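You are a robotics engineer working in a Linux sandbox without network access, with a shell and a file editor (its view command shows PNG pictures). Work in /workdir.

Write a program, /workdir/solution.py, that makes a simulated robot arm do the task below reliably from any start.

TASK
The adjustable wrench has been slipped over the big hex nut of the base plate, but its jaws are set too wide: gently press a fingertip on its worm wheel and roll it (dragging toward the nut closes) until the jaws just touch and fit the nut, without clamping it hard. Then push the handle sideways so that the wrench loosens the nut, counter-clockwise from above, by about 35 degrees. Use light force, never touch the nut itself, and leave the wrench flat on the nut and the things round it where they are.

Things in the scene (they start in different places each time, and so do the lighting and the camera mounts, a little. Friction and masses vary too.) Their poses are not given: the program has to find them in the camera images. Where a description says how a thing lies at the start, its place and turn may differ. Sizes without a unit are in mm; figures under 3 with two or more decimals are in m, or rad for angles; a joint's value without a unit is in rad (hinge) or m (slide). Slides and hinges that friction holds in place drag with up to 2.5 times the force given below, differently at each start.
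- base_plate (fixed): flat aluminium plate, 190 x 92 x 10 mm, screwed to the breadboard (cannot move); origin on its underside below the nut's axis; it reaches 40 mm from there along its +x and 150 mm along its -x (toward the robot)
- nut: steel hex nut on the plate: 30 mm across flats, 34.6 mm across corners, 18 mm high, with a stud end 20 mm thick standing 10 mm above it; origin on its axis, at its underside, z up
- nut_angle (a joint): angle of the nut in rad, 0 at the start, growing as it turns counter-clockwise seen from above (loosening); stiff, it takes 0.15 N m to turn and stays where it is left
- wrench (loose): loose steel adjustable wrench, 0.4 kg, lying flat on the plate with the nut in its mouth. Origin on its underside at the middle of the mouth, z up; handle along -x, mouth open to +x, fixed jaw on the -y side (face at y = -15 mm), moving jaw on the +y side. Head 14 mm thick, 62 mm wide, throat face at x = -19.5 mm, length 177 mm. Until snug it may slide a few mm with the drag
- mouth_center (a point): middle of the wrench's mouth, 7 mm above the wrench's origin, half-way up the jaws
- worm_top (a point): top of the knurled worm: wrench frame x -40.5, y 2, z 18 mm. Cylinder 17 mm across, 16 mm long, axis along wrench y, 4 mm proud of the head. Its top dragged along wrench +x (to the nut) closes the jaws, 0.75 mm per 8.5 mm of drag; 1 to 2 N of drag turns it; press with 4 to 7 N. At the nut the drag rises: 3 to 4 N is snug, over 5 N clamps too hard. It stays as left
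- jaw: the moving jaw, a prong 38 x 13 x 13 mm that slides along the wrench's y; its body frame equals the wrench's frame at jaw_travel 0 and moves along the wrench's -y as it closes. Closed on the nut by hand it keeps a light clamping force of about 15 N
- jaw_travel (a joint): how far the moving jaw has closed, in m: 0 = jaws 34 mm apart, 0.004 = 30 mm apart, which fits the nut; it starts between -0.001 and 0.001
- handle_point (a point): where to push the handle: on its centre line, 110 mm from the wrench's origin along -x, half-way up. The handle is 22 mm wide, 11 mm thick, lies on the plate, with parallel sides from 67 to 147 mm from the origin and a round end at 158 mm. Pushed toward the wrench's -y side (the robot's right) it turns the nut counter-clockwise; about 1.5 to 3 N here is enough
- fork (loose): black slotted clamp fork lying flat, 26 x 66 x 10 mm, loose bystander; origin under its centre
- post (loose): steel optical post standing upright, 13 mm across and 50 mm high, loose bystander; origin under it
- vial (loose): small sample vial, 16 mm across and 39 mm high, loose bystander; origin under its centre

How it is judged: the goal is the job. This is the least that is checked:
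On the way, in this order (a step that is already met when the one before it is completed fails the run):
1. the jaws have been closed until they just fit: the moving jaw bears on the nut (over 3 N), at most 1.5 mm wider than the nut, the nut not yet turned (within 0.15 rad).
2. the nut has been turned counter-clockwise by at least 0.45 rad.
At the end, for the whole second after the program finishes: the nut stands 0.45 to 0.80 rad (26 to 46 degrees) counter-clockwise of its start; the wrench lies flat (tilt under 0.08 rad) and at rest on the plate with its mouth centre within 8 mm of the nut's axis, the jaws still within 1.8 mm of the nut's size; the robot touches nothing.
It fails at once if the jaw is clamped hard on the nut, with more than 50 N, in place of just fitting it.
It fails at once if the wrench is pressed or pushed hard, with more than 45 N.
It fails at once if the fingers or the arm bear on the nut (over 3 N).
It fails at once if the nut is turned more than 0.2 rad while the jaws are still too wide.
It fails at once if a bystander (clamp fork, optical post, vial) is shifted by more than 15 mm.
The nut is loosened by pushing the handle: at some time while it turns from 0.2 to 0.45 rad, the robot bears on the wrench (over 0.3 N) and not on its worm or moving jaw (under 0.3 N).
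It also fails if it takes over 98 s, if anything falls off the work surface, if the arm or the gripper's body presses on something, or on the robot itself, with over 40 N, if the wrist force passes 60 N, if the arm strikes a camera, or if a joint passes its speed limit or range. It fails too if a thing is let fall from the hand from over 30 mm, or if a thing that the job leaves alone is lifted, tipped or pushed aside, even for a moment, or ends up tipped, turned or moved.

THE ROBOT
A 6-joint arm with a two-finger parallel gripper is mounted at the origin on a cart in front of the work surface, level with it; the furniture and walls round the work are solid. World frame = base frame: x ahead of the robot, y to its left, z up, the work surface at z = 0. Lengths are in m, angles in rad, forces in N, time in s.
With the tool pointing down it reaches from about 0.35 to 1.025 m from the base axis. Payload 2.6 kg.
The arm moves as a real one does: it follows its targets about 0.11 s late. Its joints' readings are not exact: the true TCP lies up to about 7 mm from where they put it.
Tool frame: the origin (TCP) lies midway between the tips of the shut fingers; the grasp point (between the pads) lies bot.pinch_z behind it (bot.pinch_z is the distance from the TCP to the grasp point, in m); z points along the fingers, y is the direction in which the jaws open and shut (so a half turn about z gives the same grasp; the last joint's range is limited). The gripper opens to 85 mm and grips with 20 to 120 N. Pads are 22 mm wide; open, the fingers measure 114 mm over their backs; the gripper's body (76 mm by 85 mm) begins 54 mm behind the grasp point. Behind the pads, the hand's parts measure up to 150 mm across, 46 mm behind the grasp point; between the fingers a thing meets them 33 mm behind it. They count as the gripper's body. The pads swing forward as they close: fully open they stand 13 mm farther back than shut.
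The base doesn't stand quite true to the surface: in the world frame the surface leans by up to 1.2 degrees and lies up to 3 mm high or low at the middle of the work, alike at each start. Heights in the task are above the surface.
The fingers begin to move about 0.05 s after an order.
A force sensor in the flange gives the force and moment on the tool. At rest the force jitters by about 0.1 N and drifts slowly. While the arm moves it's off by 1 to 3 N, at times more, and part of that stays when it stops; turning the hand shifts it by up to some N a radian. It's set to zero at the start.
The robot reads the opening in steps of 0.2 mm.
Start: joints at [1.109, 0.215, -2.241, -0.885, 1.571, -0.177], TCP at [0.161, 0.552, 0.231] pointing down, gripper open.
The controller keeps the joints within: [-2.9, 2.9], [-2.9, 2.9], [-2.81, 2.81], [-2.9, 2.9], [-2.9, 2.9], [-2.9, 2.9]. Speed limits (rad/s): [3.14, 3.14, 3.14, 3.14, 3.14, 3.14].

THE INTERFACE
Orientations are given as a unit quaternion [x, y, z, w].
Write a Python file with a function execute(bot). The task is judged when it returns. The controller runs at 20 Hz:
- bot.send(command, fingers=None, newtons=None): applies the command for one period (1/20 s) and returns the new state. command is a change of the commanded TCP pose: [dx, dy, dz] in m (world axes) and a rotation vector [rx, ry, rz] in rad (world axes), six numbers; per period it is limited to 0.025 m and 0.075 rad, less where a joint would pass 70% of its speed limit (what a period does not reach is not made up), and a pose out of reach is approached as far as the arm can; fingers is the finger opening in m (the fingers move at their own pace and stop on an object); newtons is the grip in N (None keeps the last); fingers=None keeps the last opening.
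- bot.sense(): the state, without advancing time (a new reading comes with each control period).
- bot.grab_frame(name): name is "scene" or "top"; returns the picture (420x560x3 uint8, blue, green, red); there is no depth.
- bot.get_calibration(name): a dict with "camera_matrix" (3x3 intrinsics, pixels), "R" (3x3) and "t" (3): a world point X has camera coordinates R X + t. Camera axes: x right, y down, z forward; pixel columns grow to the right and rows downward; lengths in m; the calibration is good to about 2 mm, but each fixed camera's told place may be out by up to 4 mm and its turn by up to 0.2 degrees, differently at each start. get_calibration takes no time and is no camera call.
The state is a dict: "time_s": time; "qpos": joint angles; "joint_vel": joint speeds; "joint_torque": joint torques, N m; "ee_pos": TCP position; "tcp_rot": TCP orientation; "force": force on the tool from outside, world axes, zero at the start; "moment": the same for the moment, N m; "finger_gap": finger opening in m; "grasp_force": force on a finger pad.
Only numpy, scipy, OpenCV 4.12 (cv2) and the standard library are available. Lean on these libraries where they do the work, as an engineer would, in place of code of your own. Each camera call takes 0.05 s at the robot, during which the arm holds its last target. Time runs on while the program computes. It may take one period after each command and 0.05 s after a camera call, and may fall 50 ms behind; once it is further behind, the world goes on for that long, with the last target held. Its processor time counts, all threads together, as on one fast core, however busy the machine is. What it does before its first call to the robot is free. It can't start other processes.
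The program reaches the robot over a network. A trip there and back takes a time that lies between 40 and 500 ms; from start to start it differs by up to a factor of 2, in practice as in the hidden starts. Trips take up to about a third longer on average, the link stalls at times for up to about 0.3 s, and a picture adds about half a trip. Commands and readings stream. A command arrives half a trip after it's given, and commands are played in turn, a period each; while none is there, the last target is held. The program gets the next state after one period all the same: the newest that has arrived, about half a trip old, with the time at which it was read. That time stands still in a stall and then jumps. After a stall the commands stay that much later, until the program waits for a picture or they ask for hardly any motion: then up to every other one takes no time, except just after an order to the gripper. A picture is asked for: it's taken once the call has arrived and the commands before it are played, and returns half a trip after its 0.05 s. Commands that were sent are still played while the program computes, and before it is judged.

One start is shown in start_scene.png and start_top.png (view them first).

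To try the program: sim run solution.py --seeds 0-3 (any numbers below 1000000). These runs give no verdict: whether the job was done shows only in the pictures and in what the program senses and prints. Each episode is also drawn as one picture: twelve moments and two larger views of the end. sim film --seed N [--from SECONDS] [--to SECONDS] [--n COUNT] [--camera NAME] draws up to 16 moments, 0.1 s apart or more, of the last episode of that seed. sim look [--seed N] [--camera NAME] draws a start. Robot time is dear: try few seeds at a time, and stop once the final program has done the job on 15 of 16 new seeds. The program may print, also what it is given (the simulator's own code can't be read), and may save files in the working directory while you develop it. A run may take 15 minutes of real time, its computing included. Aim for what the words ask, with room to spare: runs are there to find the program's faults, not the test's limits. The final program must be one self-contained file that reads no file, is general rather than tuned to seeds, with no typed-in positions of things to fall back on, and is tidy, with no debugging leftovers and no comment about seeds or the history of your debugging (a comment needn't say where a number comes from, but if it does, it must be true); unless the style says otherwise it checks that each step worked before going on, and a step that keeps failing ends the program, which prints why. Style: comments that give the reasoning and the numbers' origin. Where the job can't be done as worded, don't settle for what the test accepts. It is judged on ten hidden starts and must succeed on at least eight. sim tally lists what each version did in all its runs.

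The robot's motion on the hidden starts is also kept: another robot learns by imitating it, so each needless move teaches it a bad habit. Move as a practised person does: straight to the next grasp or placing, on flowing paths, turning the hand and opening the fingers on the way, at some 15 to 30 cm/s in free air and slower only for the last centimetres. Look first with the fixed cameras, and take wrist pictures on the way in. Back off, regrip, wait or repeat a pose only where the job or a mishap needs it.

View /workdir/start_scene.png

View /workdir/start_top.png

```bash
cd /workdir; ls -la; sim --help; sim run --help; sim look --help; sim film --help; nproc
```

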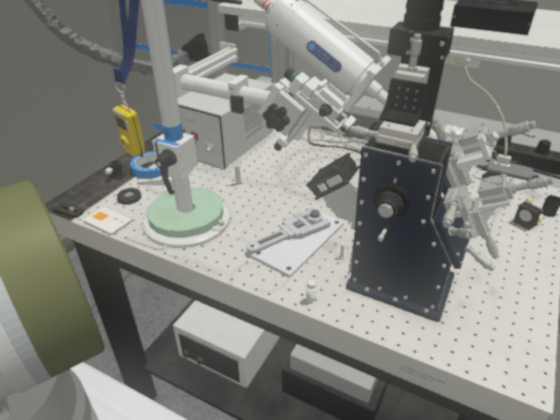

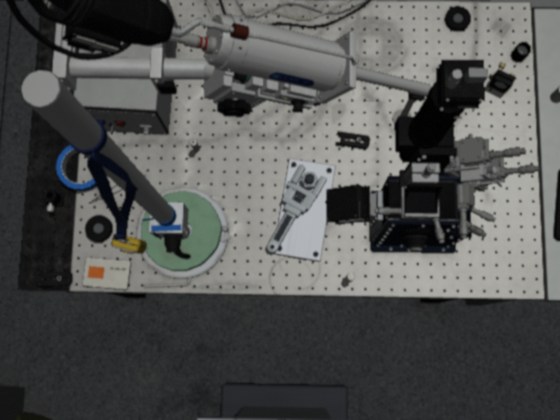

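```text
total 572
drwxr-xr-x  3 agent agent   4096 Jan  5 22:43 .
drwxr-xr-x 23 root  root    4096 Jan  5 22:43 ..
drwxr-xr-x  2 agent agent   4096 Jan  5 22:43 pics
-rw-r--r--  1 agent agent 270660 Jan  1  1970 start_scene.png
-rw-r--r--  1 agent agent 296451 Jan  1  1970 start_top.png
usage: sim [-h] {run,look,film,tally} ...

positional arguments:
  {run,look,film,tally}

options:
  -h, --help            show this help message and exit
usage: sim run [-h] [--seeds SEEDS] [--film] program

positional arguments:
  program

options:
  -h, --help     show this help message and exit
  --seeds SEEDS
  --film
usage: sim look [-h] [--seed SEED] [--camera CAMERA]

options:
  -h, --help       show this help message and exit
  --seed SEED
  --camera CAMERA
usage: sim film [-h] [--seed SEED] [--from START] [--to STOP] [--n N]
                [--camera CAMERA]

options:
  -h, --help       show this help message and exit
  --seed SEED
  --from START
  --to STOP
  --n N
  --camera CAMERA
4
```

```bash
cd /workdir; ls -la . pics; mkdir -p data; cat > probe.py <<'E'
import numpy as np, cv2, pickle, time
def execute(bot):
    d={'s':bot.sense(),'pinch':bot.pinch_z}
    for n in ('top','scene'):
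        d['cal_'+n]=bot.get_calibration(n)
        d[n]=[]
        for i in range(3):
            d[n].append(bot.grab_frame(n)); print(bot.sense()['time_s'])
        print(d['cal_'+n])
    print(d['s'],d['pinch'],[a for a in dir(bot) if not a.startswith('_')])
    k=int(d['top'][0].sum())
    print('KEY',k)
    pickle.dump(d,open('data/p_%d.pkl'%k,'wb'))
E
sim run probe.py --seeds 0-3; ls data pics; python3 -c "import cv2,scipy,matplotlib;print('ok')"
```

```text
.:
total 572
drwxr-xr-x  3 agent agent   4096 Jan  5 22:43 .
drwxr-xr-x 23 root  root    4096 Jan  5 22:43 ..
drwxr-xr-x  2 agent agent   4096 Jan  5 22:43 pics
-rw-r--r--  1 agent agent 270660 Jan  1  1970 start_scene.png
-rw-r--r--  1 agent agent 296451 Jan  1  1970 start_top.png

pics:
total 8
drwxr-xr-x 2 agent agent 4096 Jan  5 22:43 .
drwxr-xr-x 3 agent agent 4096 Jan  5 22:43 ..
seed 0: ran (2.57 s)
  peaks (forces smoothed over 0.04 s; joint_speed as a share of its limit): {'wrist_N': 0.39, 'joint_speed': 0.0}
  printed:
    0.15
    0.3917
    0.5833
    {'camera_matrix': array([[709.5189039 ,   0.        , 280.55619566],
           [  0.        , 709.5189039 , 214.12898653],
           [  0.        ,   0.        ,   1.        ]]), 'R': array([[ 0.00402507, -0.999977  ,  0.00545887],
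           [-0.98290995, -0.00496094, -0.18402016],
           [ 0.18404301, -0.00462488, -0.98290731]]), 't': array([0.02114587, 0.55444632, 1.26107347])}
    0.8333
    1.025
    1.2167
    {'camera_matrix': array([[457.00664962,   0.        , 280.21154296],
           [  0.        , 457.00664962, 211.78889315],
           [  0.        ,   0.        ,   1.        ]]), 'R': array([[ 0.47975418, -0.8770217 , -0.02586233],
           [-0.53943892, -0.27158412, -0.79702429],
           [ 0.6919838 ,  0.39632688, -0.60339326]]), 't': array([-0.2585157 ,  0.32108317,  0.53576999])}
    {'time_s': 0.0, 'qpos': array([ 1.10959602,  0.22095249, -2.24118446, -0.88063079,  1.57081328,
           -0.17751431]), 'joint_vel': array([ 1.79977721e-03,  1.63113079e-03, -8.17668253e-03,  1.90667881e-03,
           -3.92875782e-03, -5.56923534e-05]), 'joint_torque': array([-4.50803791e-01, -3.44747051e+01,  3.20711851e+01, -6.63424199e+00,
           -1.17105208e-02,  2.51607104e-02]), 'ee_pos': array([0.1601386 , 0.55042326, 0.22677902]), 'tcp_rot': array([ 0.79995612,  0.6000346 , -0.00478762,  0.00239866]), 'force': array([0., 0., 0.]), 'moment': array([-6.18961224e-05, -8.70898216e-04,  5.26815388e-04]), 'grasp_force': 0.0, 'finger_gap': 0.08544} 0.0187 ['MotionError', 'get_calibration', 'grab_frame', 'pinch_z', 'send', 'sense']
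    KEY 53246954
seed 1: ran (2.88 s)
  peaks (forces smoothed over 0.04 s; joint_speed as a share of its limit): {'wrist_N': 0.39, 'joint_speed': 0.0}
  printed:
    0.1917
    0.4167
    0.7333
    {'camera_matrix': array([[709.5189039 ,   0.        , 280.55619566],
           [  0.        , 709.5189039 , 214.12898653],
           [  0.        ,   0.        ,   1.        ]]), 'R': array([[-0.01909496, -0.99978642,  0.00790607],
           [-0.98698054,  0.01758612, -0.15987542],
           [ 0.15970223, -0.01085595, -0.98710554]]), 't': array([0.01370302, 0.52460599, 1.27118469])}
    1.0
    1.25
    1.5167
    {'camera_matrix': array([[457.00664962,   0.        , 280.21154296],
           [  0.        , 457.00664962, 211.78889315],
           [  0.        ,   0.        ,   1.        ]]), 'R': array([[ 0.49155971, -0.87083558, -0.0038    ],
           [-0.52133608, -0.29077721, -0.80228256],
           [ 0.69755125,  0.39635086, -0.59693237]]), 't': array([-0.26010906,  0.33540738,  0.51738386])}
    {'time_s': 0.0, 'qpos': array([ 1.10960252,  0.22095844, -2.24119351, -0.88063725,  1.57081511,
           -0.17749713]), 'joint_vel': array([-0.00083428,  0.00348796, -0.00761488,  0.00333345,  0.003401  ,
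            0.00326788]), 'joint_torque': array([ -0.43717709, -34.55710569,  32.10228595,  -6.62491003,
             0.05772813,   0.05854241]), 'ee_pos': array([0.16013292, 0.55042105, 0.22677294]), 'tcp_rot': array([ 0.79995931,  0.60003031, -0.00479182,  0.00239982]), 'force': array([0., 0., 0.]), 'moment': array([0.01009421, 0.00672908, 0.00380361]), 'grasp_force': 0.0, 'finger_gap': 0.08544} 0.0187 ['MotionError', 'get_calibration', 'grab_frame', 'pinch_z', 'send', 'sense']
    KEY 56872338
seed 2: ran (2.51 s)
  peaks (forces smoothed over 0.04 s; joint_speed as a share of its limit): {'wrist_N': 0.39, 'joint_speed': 0.0}
  printed:
    0.225
    0.4167
    0.6
    {'camera_matrix': array([[709.5189039 ,   0.        , 280.55619566],
           [  0.        , 709.5189039 , 214.12898653],
           [  0.        ,   0.        ,   1.        ]]), 'R': array([[-2.87061366e-02, -9.99577426e-01, -4.57457184e-03],
           [-9.83549772e-01,  2.90617687e-02, -1.78284211e-01],
           [ 1.78341818e-01, -6.18531831e-04, -9.83968401e-01]]), 't': array([0.02662856, 0.53784331, 1.28997165])}
    0.7917
    0.975
    1.1667
    {'camera_matrix': array([[457.00664962,   0.        , 280.21154296],
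           [  0.        , 457.00664962, 211.78889315],
           [  0.        ,   0.        ,   1.        ]]), 'R': array([[ 0.49212785, -0.87051959,  0.00241359],
           [-0.52750034, -0.30041324, -0.79466677],
           [ 0.69249807,  0.38980448, -0.6070411 ]]), 't': array([-0.27121946,  0.31623997,  0.54551448])}
    {'time_s': 0.0, 'qpos': array([ 1.10961126,  0.22095866, -2.24118934, -0.88063139,  1.57080805,
           -0.17749192]), 'joint_vel': array([-0.00130928,  0.00110977, -0.00193995,  0.00486629,  0.00155533,
           -0.00285651]), 'joint_torque': array([-4.50578050e-01, -3.46124963e+01,  3.20687294e+01, -6.63549469e+00,
           -6.00867580e-03, -4.52391710e-02]), 'ee_pos': array([0.16012997, 0.55042241, 0.2267734 ]), 'tcp_rot': array([ 0.79995824,  0.60003174, -0.00479107,  0.00240344]), 'force': array([0., 0., 0.]), 'moment': array([-0.00015496,  0.00146647,  0.00110585]), 'grasp_force': 0.0, 'finger_gap': 0.08544} 0.0187 ['MotionError', 'get_calibration', 'grab_frame', 'pinch_z', 'send', 'sense']
    KEY 56823524
seed 3: ran (2.28 s)
  peaks (forces smoothed over 0.04 s; joint_speed as a share of its limit): {'wrist_N': 0.39, 'joint_speed': 0.0}
  printed:
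    0.125
    0.2833
    0.4583
    {'camera_matrix': array([[709.5189039 ,   0.        , 280.55619566],
           [  0.        , 709.5189039 , 214.12898653],
           [  0.        ,   0.        ,   1.        ]]), 'R': array([[-1.24287212e-02, -9.99918098e-01, -3.05361927e-03],
           [-9.85918214e-01,  1.27639097e-02, -1.66740392e-01],
           [ 1.66765711e-01,  9.38249014e-04, -9.85996104e-01]]), 't': array([0.01929077, 0.53743666, 1.28892914])}
    0.6083
    0.775
    0.9417
    {'camera_matrix': array([[457.00664962,   0.        , 280.21154296],
           [  0.        , 457.00664962, 211.78889315],
           [  0.        ,   0.        ,   1.        ]]), 'R': array([[ 0.52642267, -0.84996378,  0.02099381],
           [-0.5006029 , -0.32981626, -0.80038614],
           [ 0.68722333,  0.41083184, -0.59911709]]), 't': array([-0.26735849,  0.32266043,  0.53958907])}
    {'time_s': 0.0, 'qpos': array([ 1.10960496,  0.2209575 , -2.24119582, -0.88063213,  1.57082385,
           -0.17750055]), 'joint_vel': array([-0.00193658,  0.00471966, -0.00394534,  0.00562453, -0.00150518,
           -0.00196201]), 'joint_torque': array([-5.03171585e-01, -3.47055580e+01,  3.20545728e+01, -6.56499635e+00,
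            2.36440272e-02, -8.98600714e-03]), 'ee_pos': array([0.16012866, 0.55042025, 0.2267712 ]), 'tcp_rot': array([ 0.79995755,  0.60003263, -0.00479669,  0.00239737]), 'force': array([0., 0., 0.]), 'moment': array([-0.00794661,  0.00124466,  0.0060579 ]), 'grasp_force': 0.0, 'finger_gap': 0.08544} 0.0187 ['MotionError', 'get_calibration', 'grab_frame', 'pinch_z', 'send', 'sense']
    KEY 54778275
4 run
data:
p_53246954.pkl
p_54778275.pkl
p_56823524.pkl
p_56872338.pkl

pics:
Traceback (most recent call last):
  File "<string>", line 1, in <module>
    import cv2,scipy,matplotlib;print('ok')
    ^^^^^^^^^^^^^^^^^^^^^^^^^^^
ModuleNotFoundError: No module named 'matplotlib'
```

```bash
cd /workdir; cd data; mv p_53246954.pkl s0.pkl; mv p_56872338.pkl s1.pkl; mv p_56823524.pkl s2.pkl; mv p_54778275.pkl s3.pkl; cd ..; cat > v.py <<'E'
import pickle,cv2,numpy as np
D=[pickle.load(open(f'data/s{i}.pkl','rb')) for i in range(4)]
for n in ('top','scene'):
    im=[cv2.resize(d[n][0],None,fx=1.6,fy=1.6,interpolation=cv2.INTER_CUBIC) for d in D]
    cv2.imwrite(f'pics/all_{n}.png',np.vstack([np.hstack(im[:2]),np.hstack(im[2:])]))
    for d in D: print(n,-d['cal_'+n]['R'].T@d['cal_'+n]['t'], (d[n][0].astype(float)-d[n][1]).std()/1.41)
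def rect(im,c,z):
    x,y=np.meshgrid(np.arange(.72,.40,-.0005),np.arange(.10,-.15,-.0005),indexing='ij')
    P=np.stack([x,y,x*0+z],-1)@c['R'].T+c['t'];P=P@c['camera_matrix'].T
    return cv2.remap(im,(P[...,0]/P[...,2]).astype('f4'),(P[...,1]/P[...,2]).astype('f4'),cv2.INTER_CUBIC)
cv2.imwrite('pics/rect.png',np.vstack([np.hstack([rect(d[n][0],d['cal_'+n],.024) for d in D]) for n in ('top','scene')]))
E
python3 v.py
```

View /workdir/pics/all_top.png

View /workdir/pics/all_scene.png

View /workdir/pics/rect.png

```text
top [0.31279393 0.02972827 1.3414322 ] 0.6977748149699117
top [0.31502652 0.01827423 1.33855671] 0.6847910610068237
top [0.29970418 0.01178452 1.36530212] 0.6901008149640959
top [0.31515917 0.01122006 1.36055042] 0.6971857312106878
scene [-0.07351541 -0.35186284  0.57250526] 0.3898040129662211
scene [-0.05818265 -0.33404894  0.57694625] 0.40904653456814777
scene [-0.07747638 -0.35374316  0.58310972] 0.42026131041986575
scene [-0.06854988 -0.34250675  0.58714284] 0.41961578191047577
```

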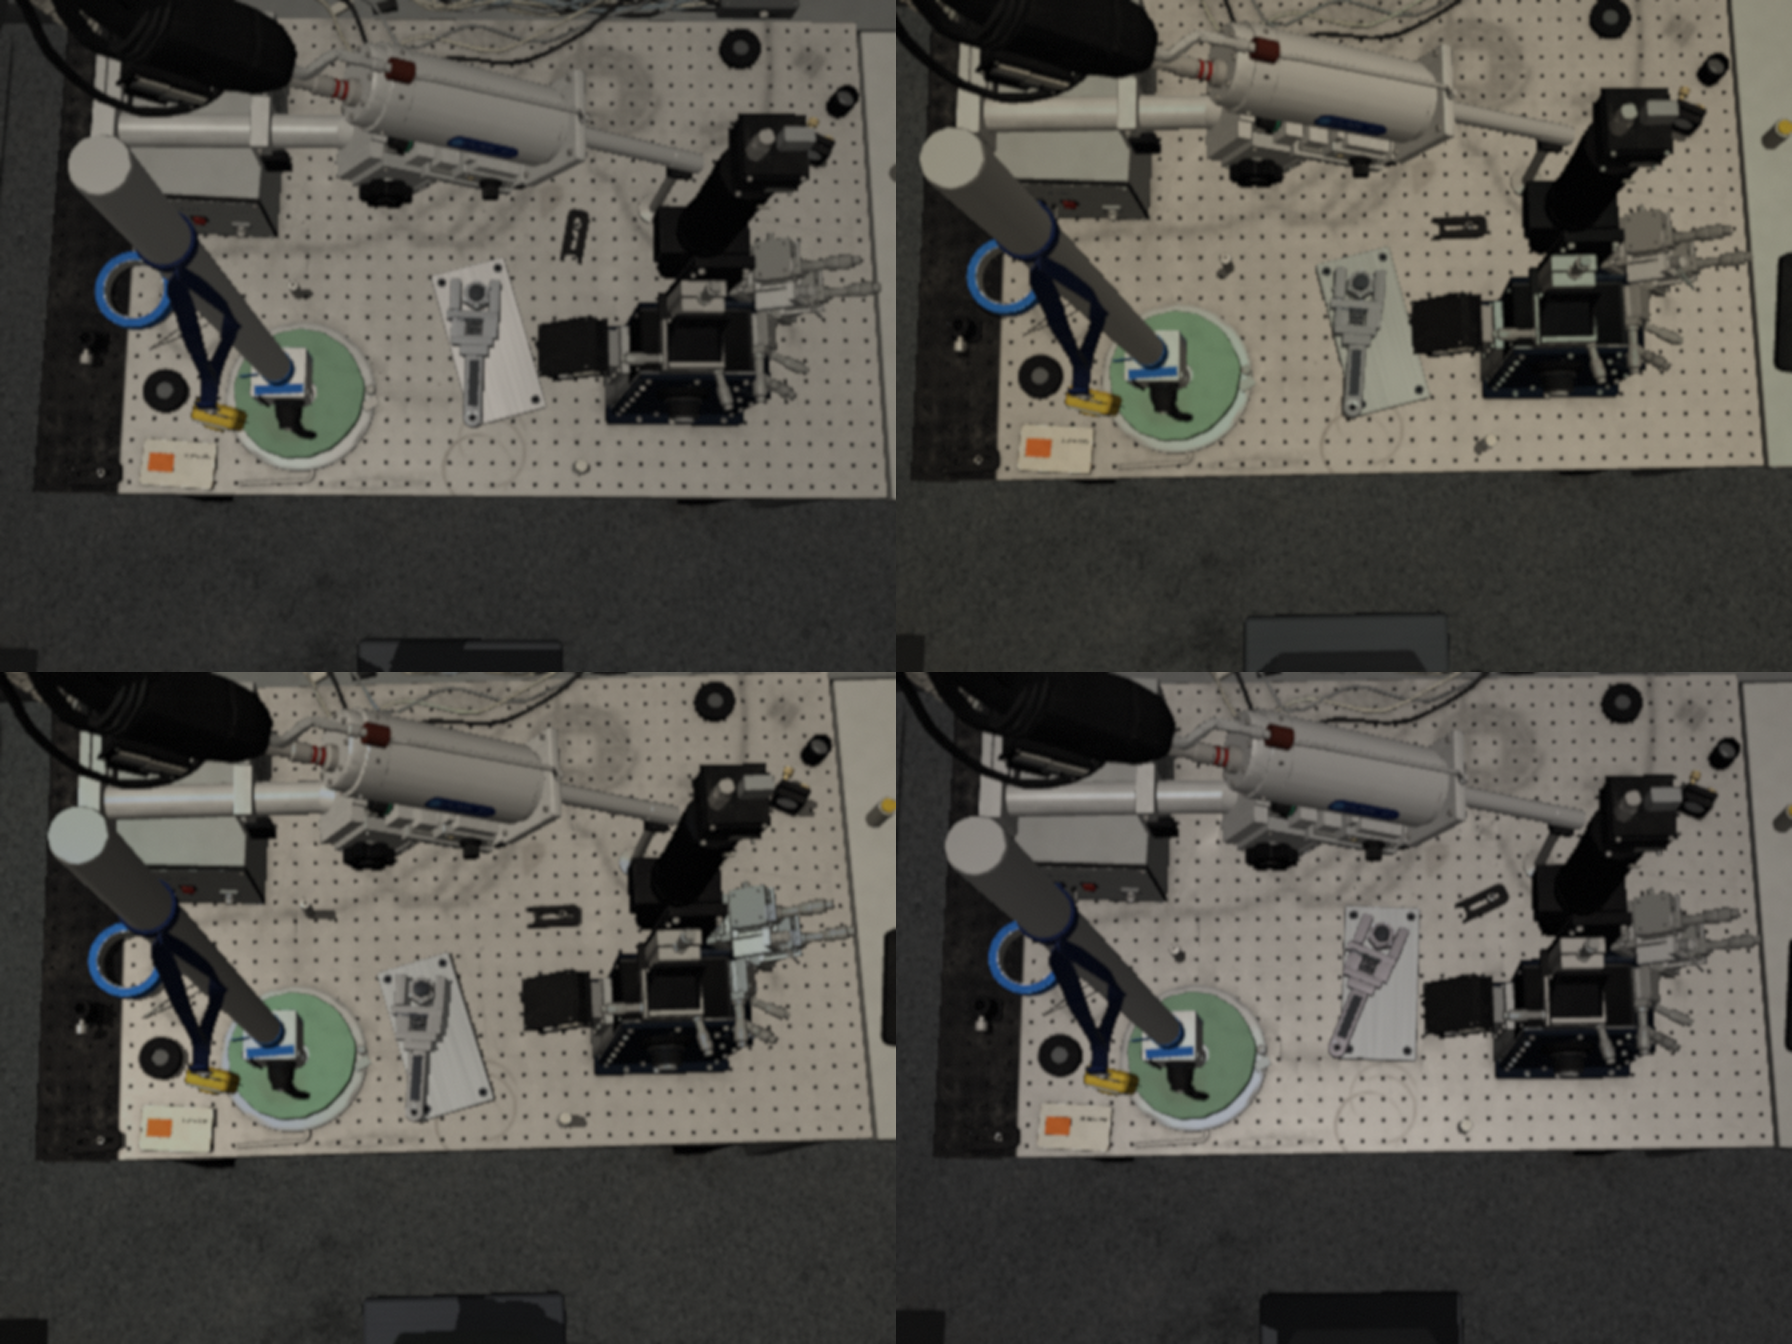

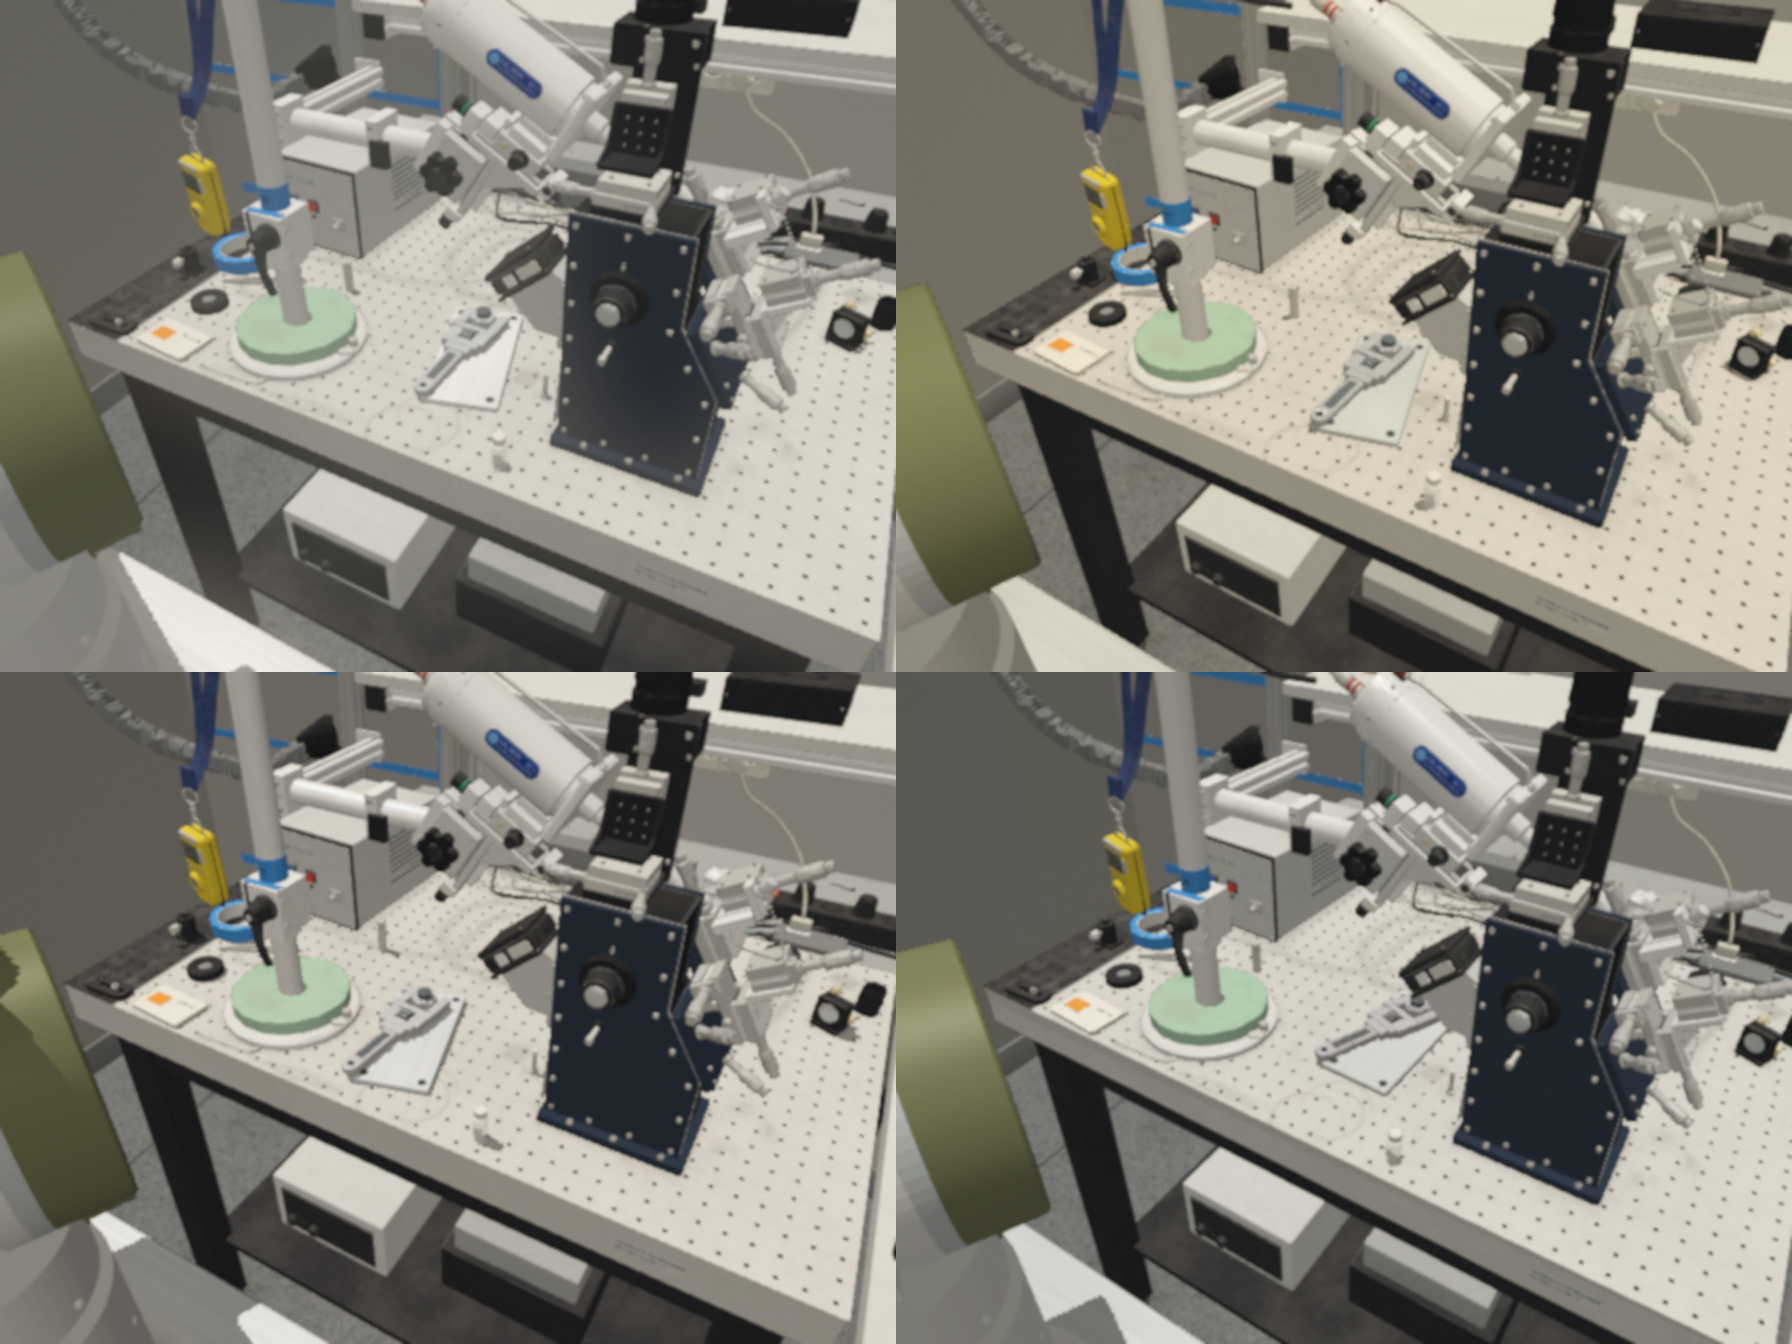

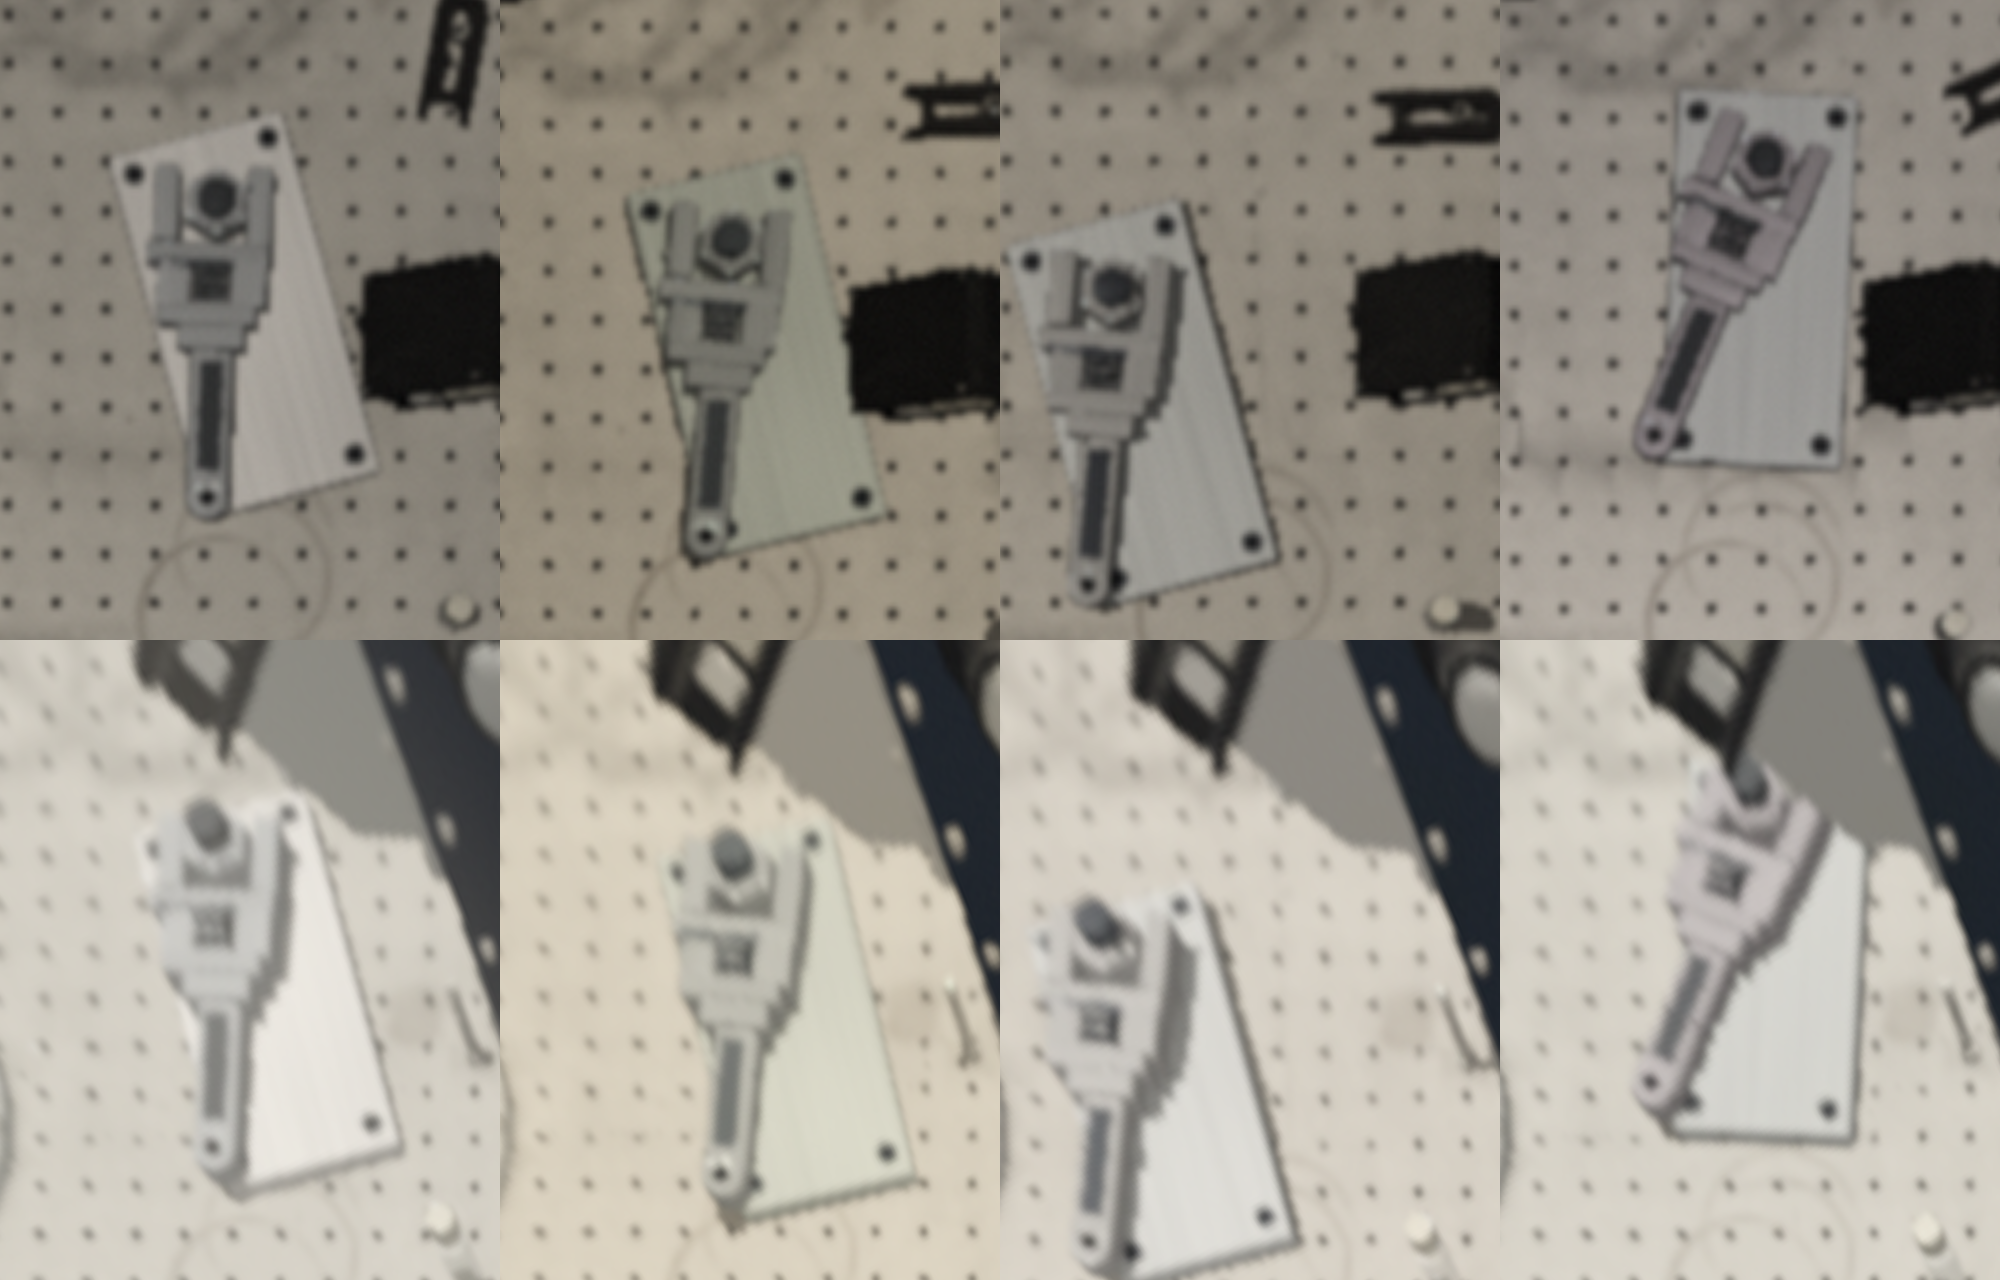

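```bash
cd /workdir; cat > v2.py <<'E'
import pickle,cv2,numpy as np
d=pickle.load(open('data/s0.pkl','rb'))
def crop(im,x0,y0,x1,y1,s,g=.55):
    im=(np.mean(im,0)/255)**g*255
    o=cv2.resize(im[y0:y1,x0:x1].astype('u1'),None,fx=s,fy=s,interpolation=cv2.INTER_CUBIC)
    for x in range(x0,x1,10):
        X=int((x-x0+.5)*s);cv2.line(o,(X,0),(X,8),(0,0,255));cv2.putText(o,str(x),(X-10,20),0,.35,(0,0,255))
        for y in range(y0,y1,10): cv2.circle(o,(X,int((y-y0+.5)*s)),1,(0,0,255),-1)
    for y in range(y0,y1,10): cv2.putText(o,str(y),(8,int((y-y0+.5)*s)+4),0,.35,(0,0,255))
    return o
cv2.imwrite('pics/z.png',np.hstack([crop(d['top'],320,150,460,290,6.5),crop(d['scene'],280,90,420,230,6.5)]))
E
python3 v2.py
```

View /workdir/pics/z.png

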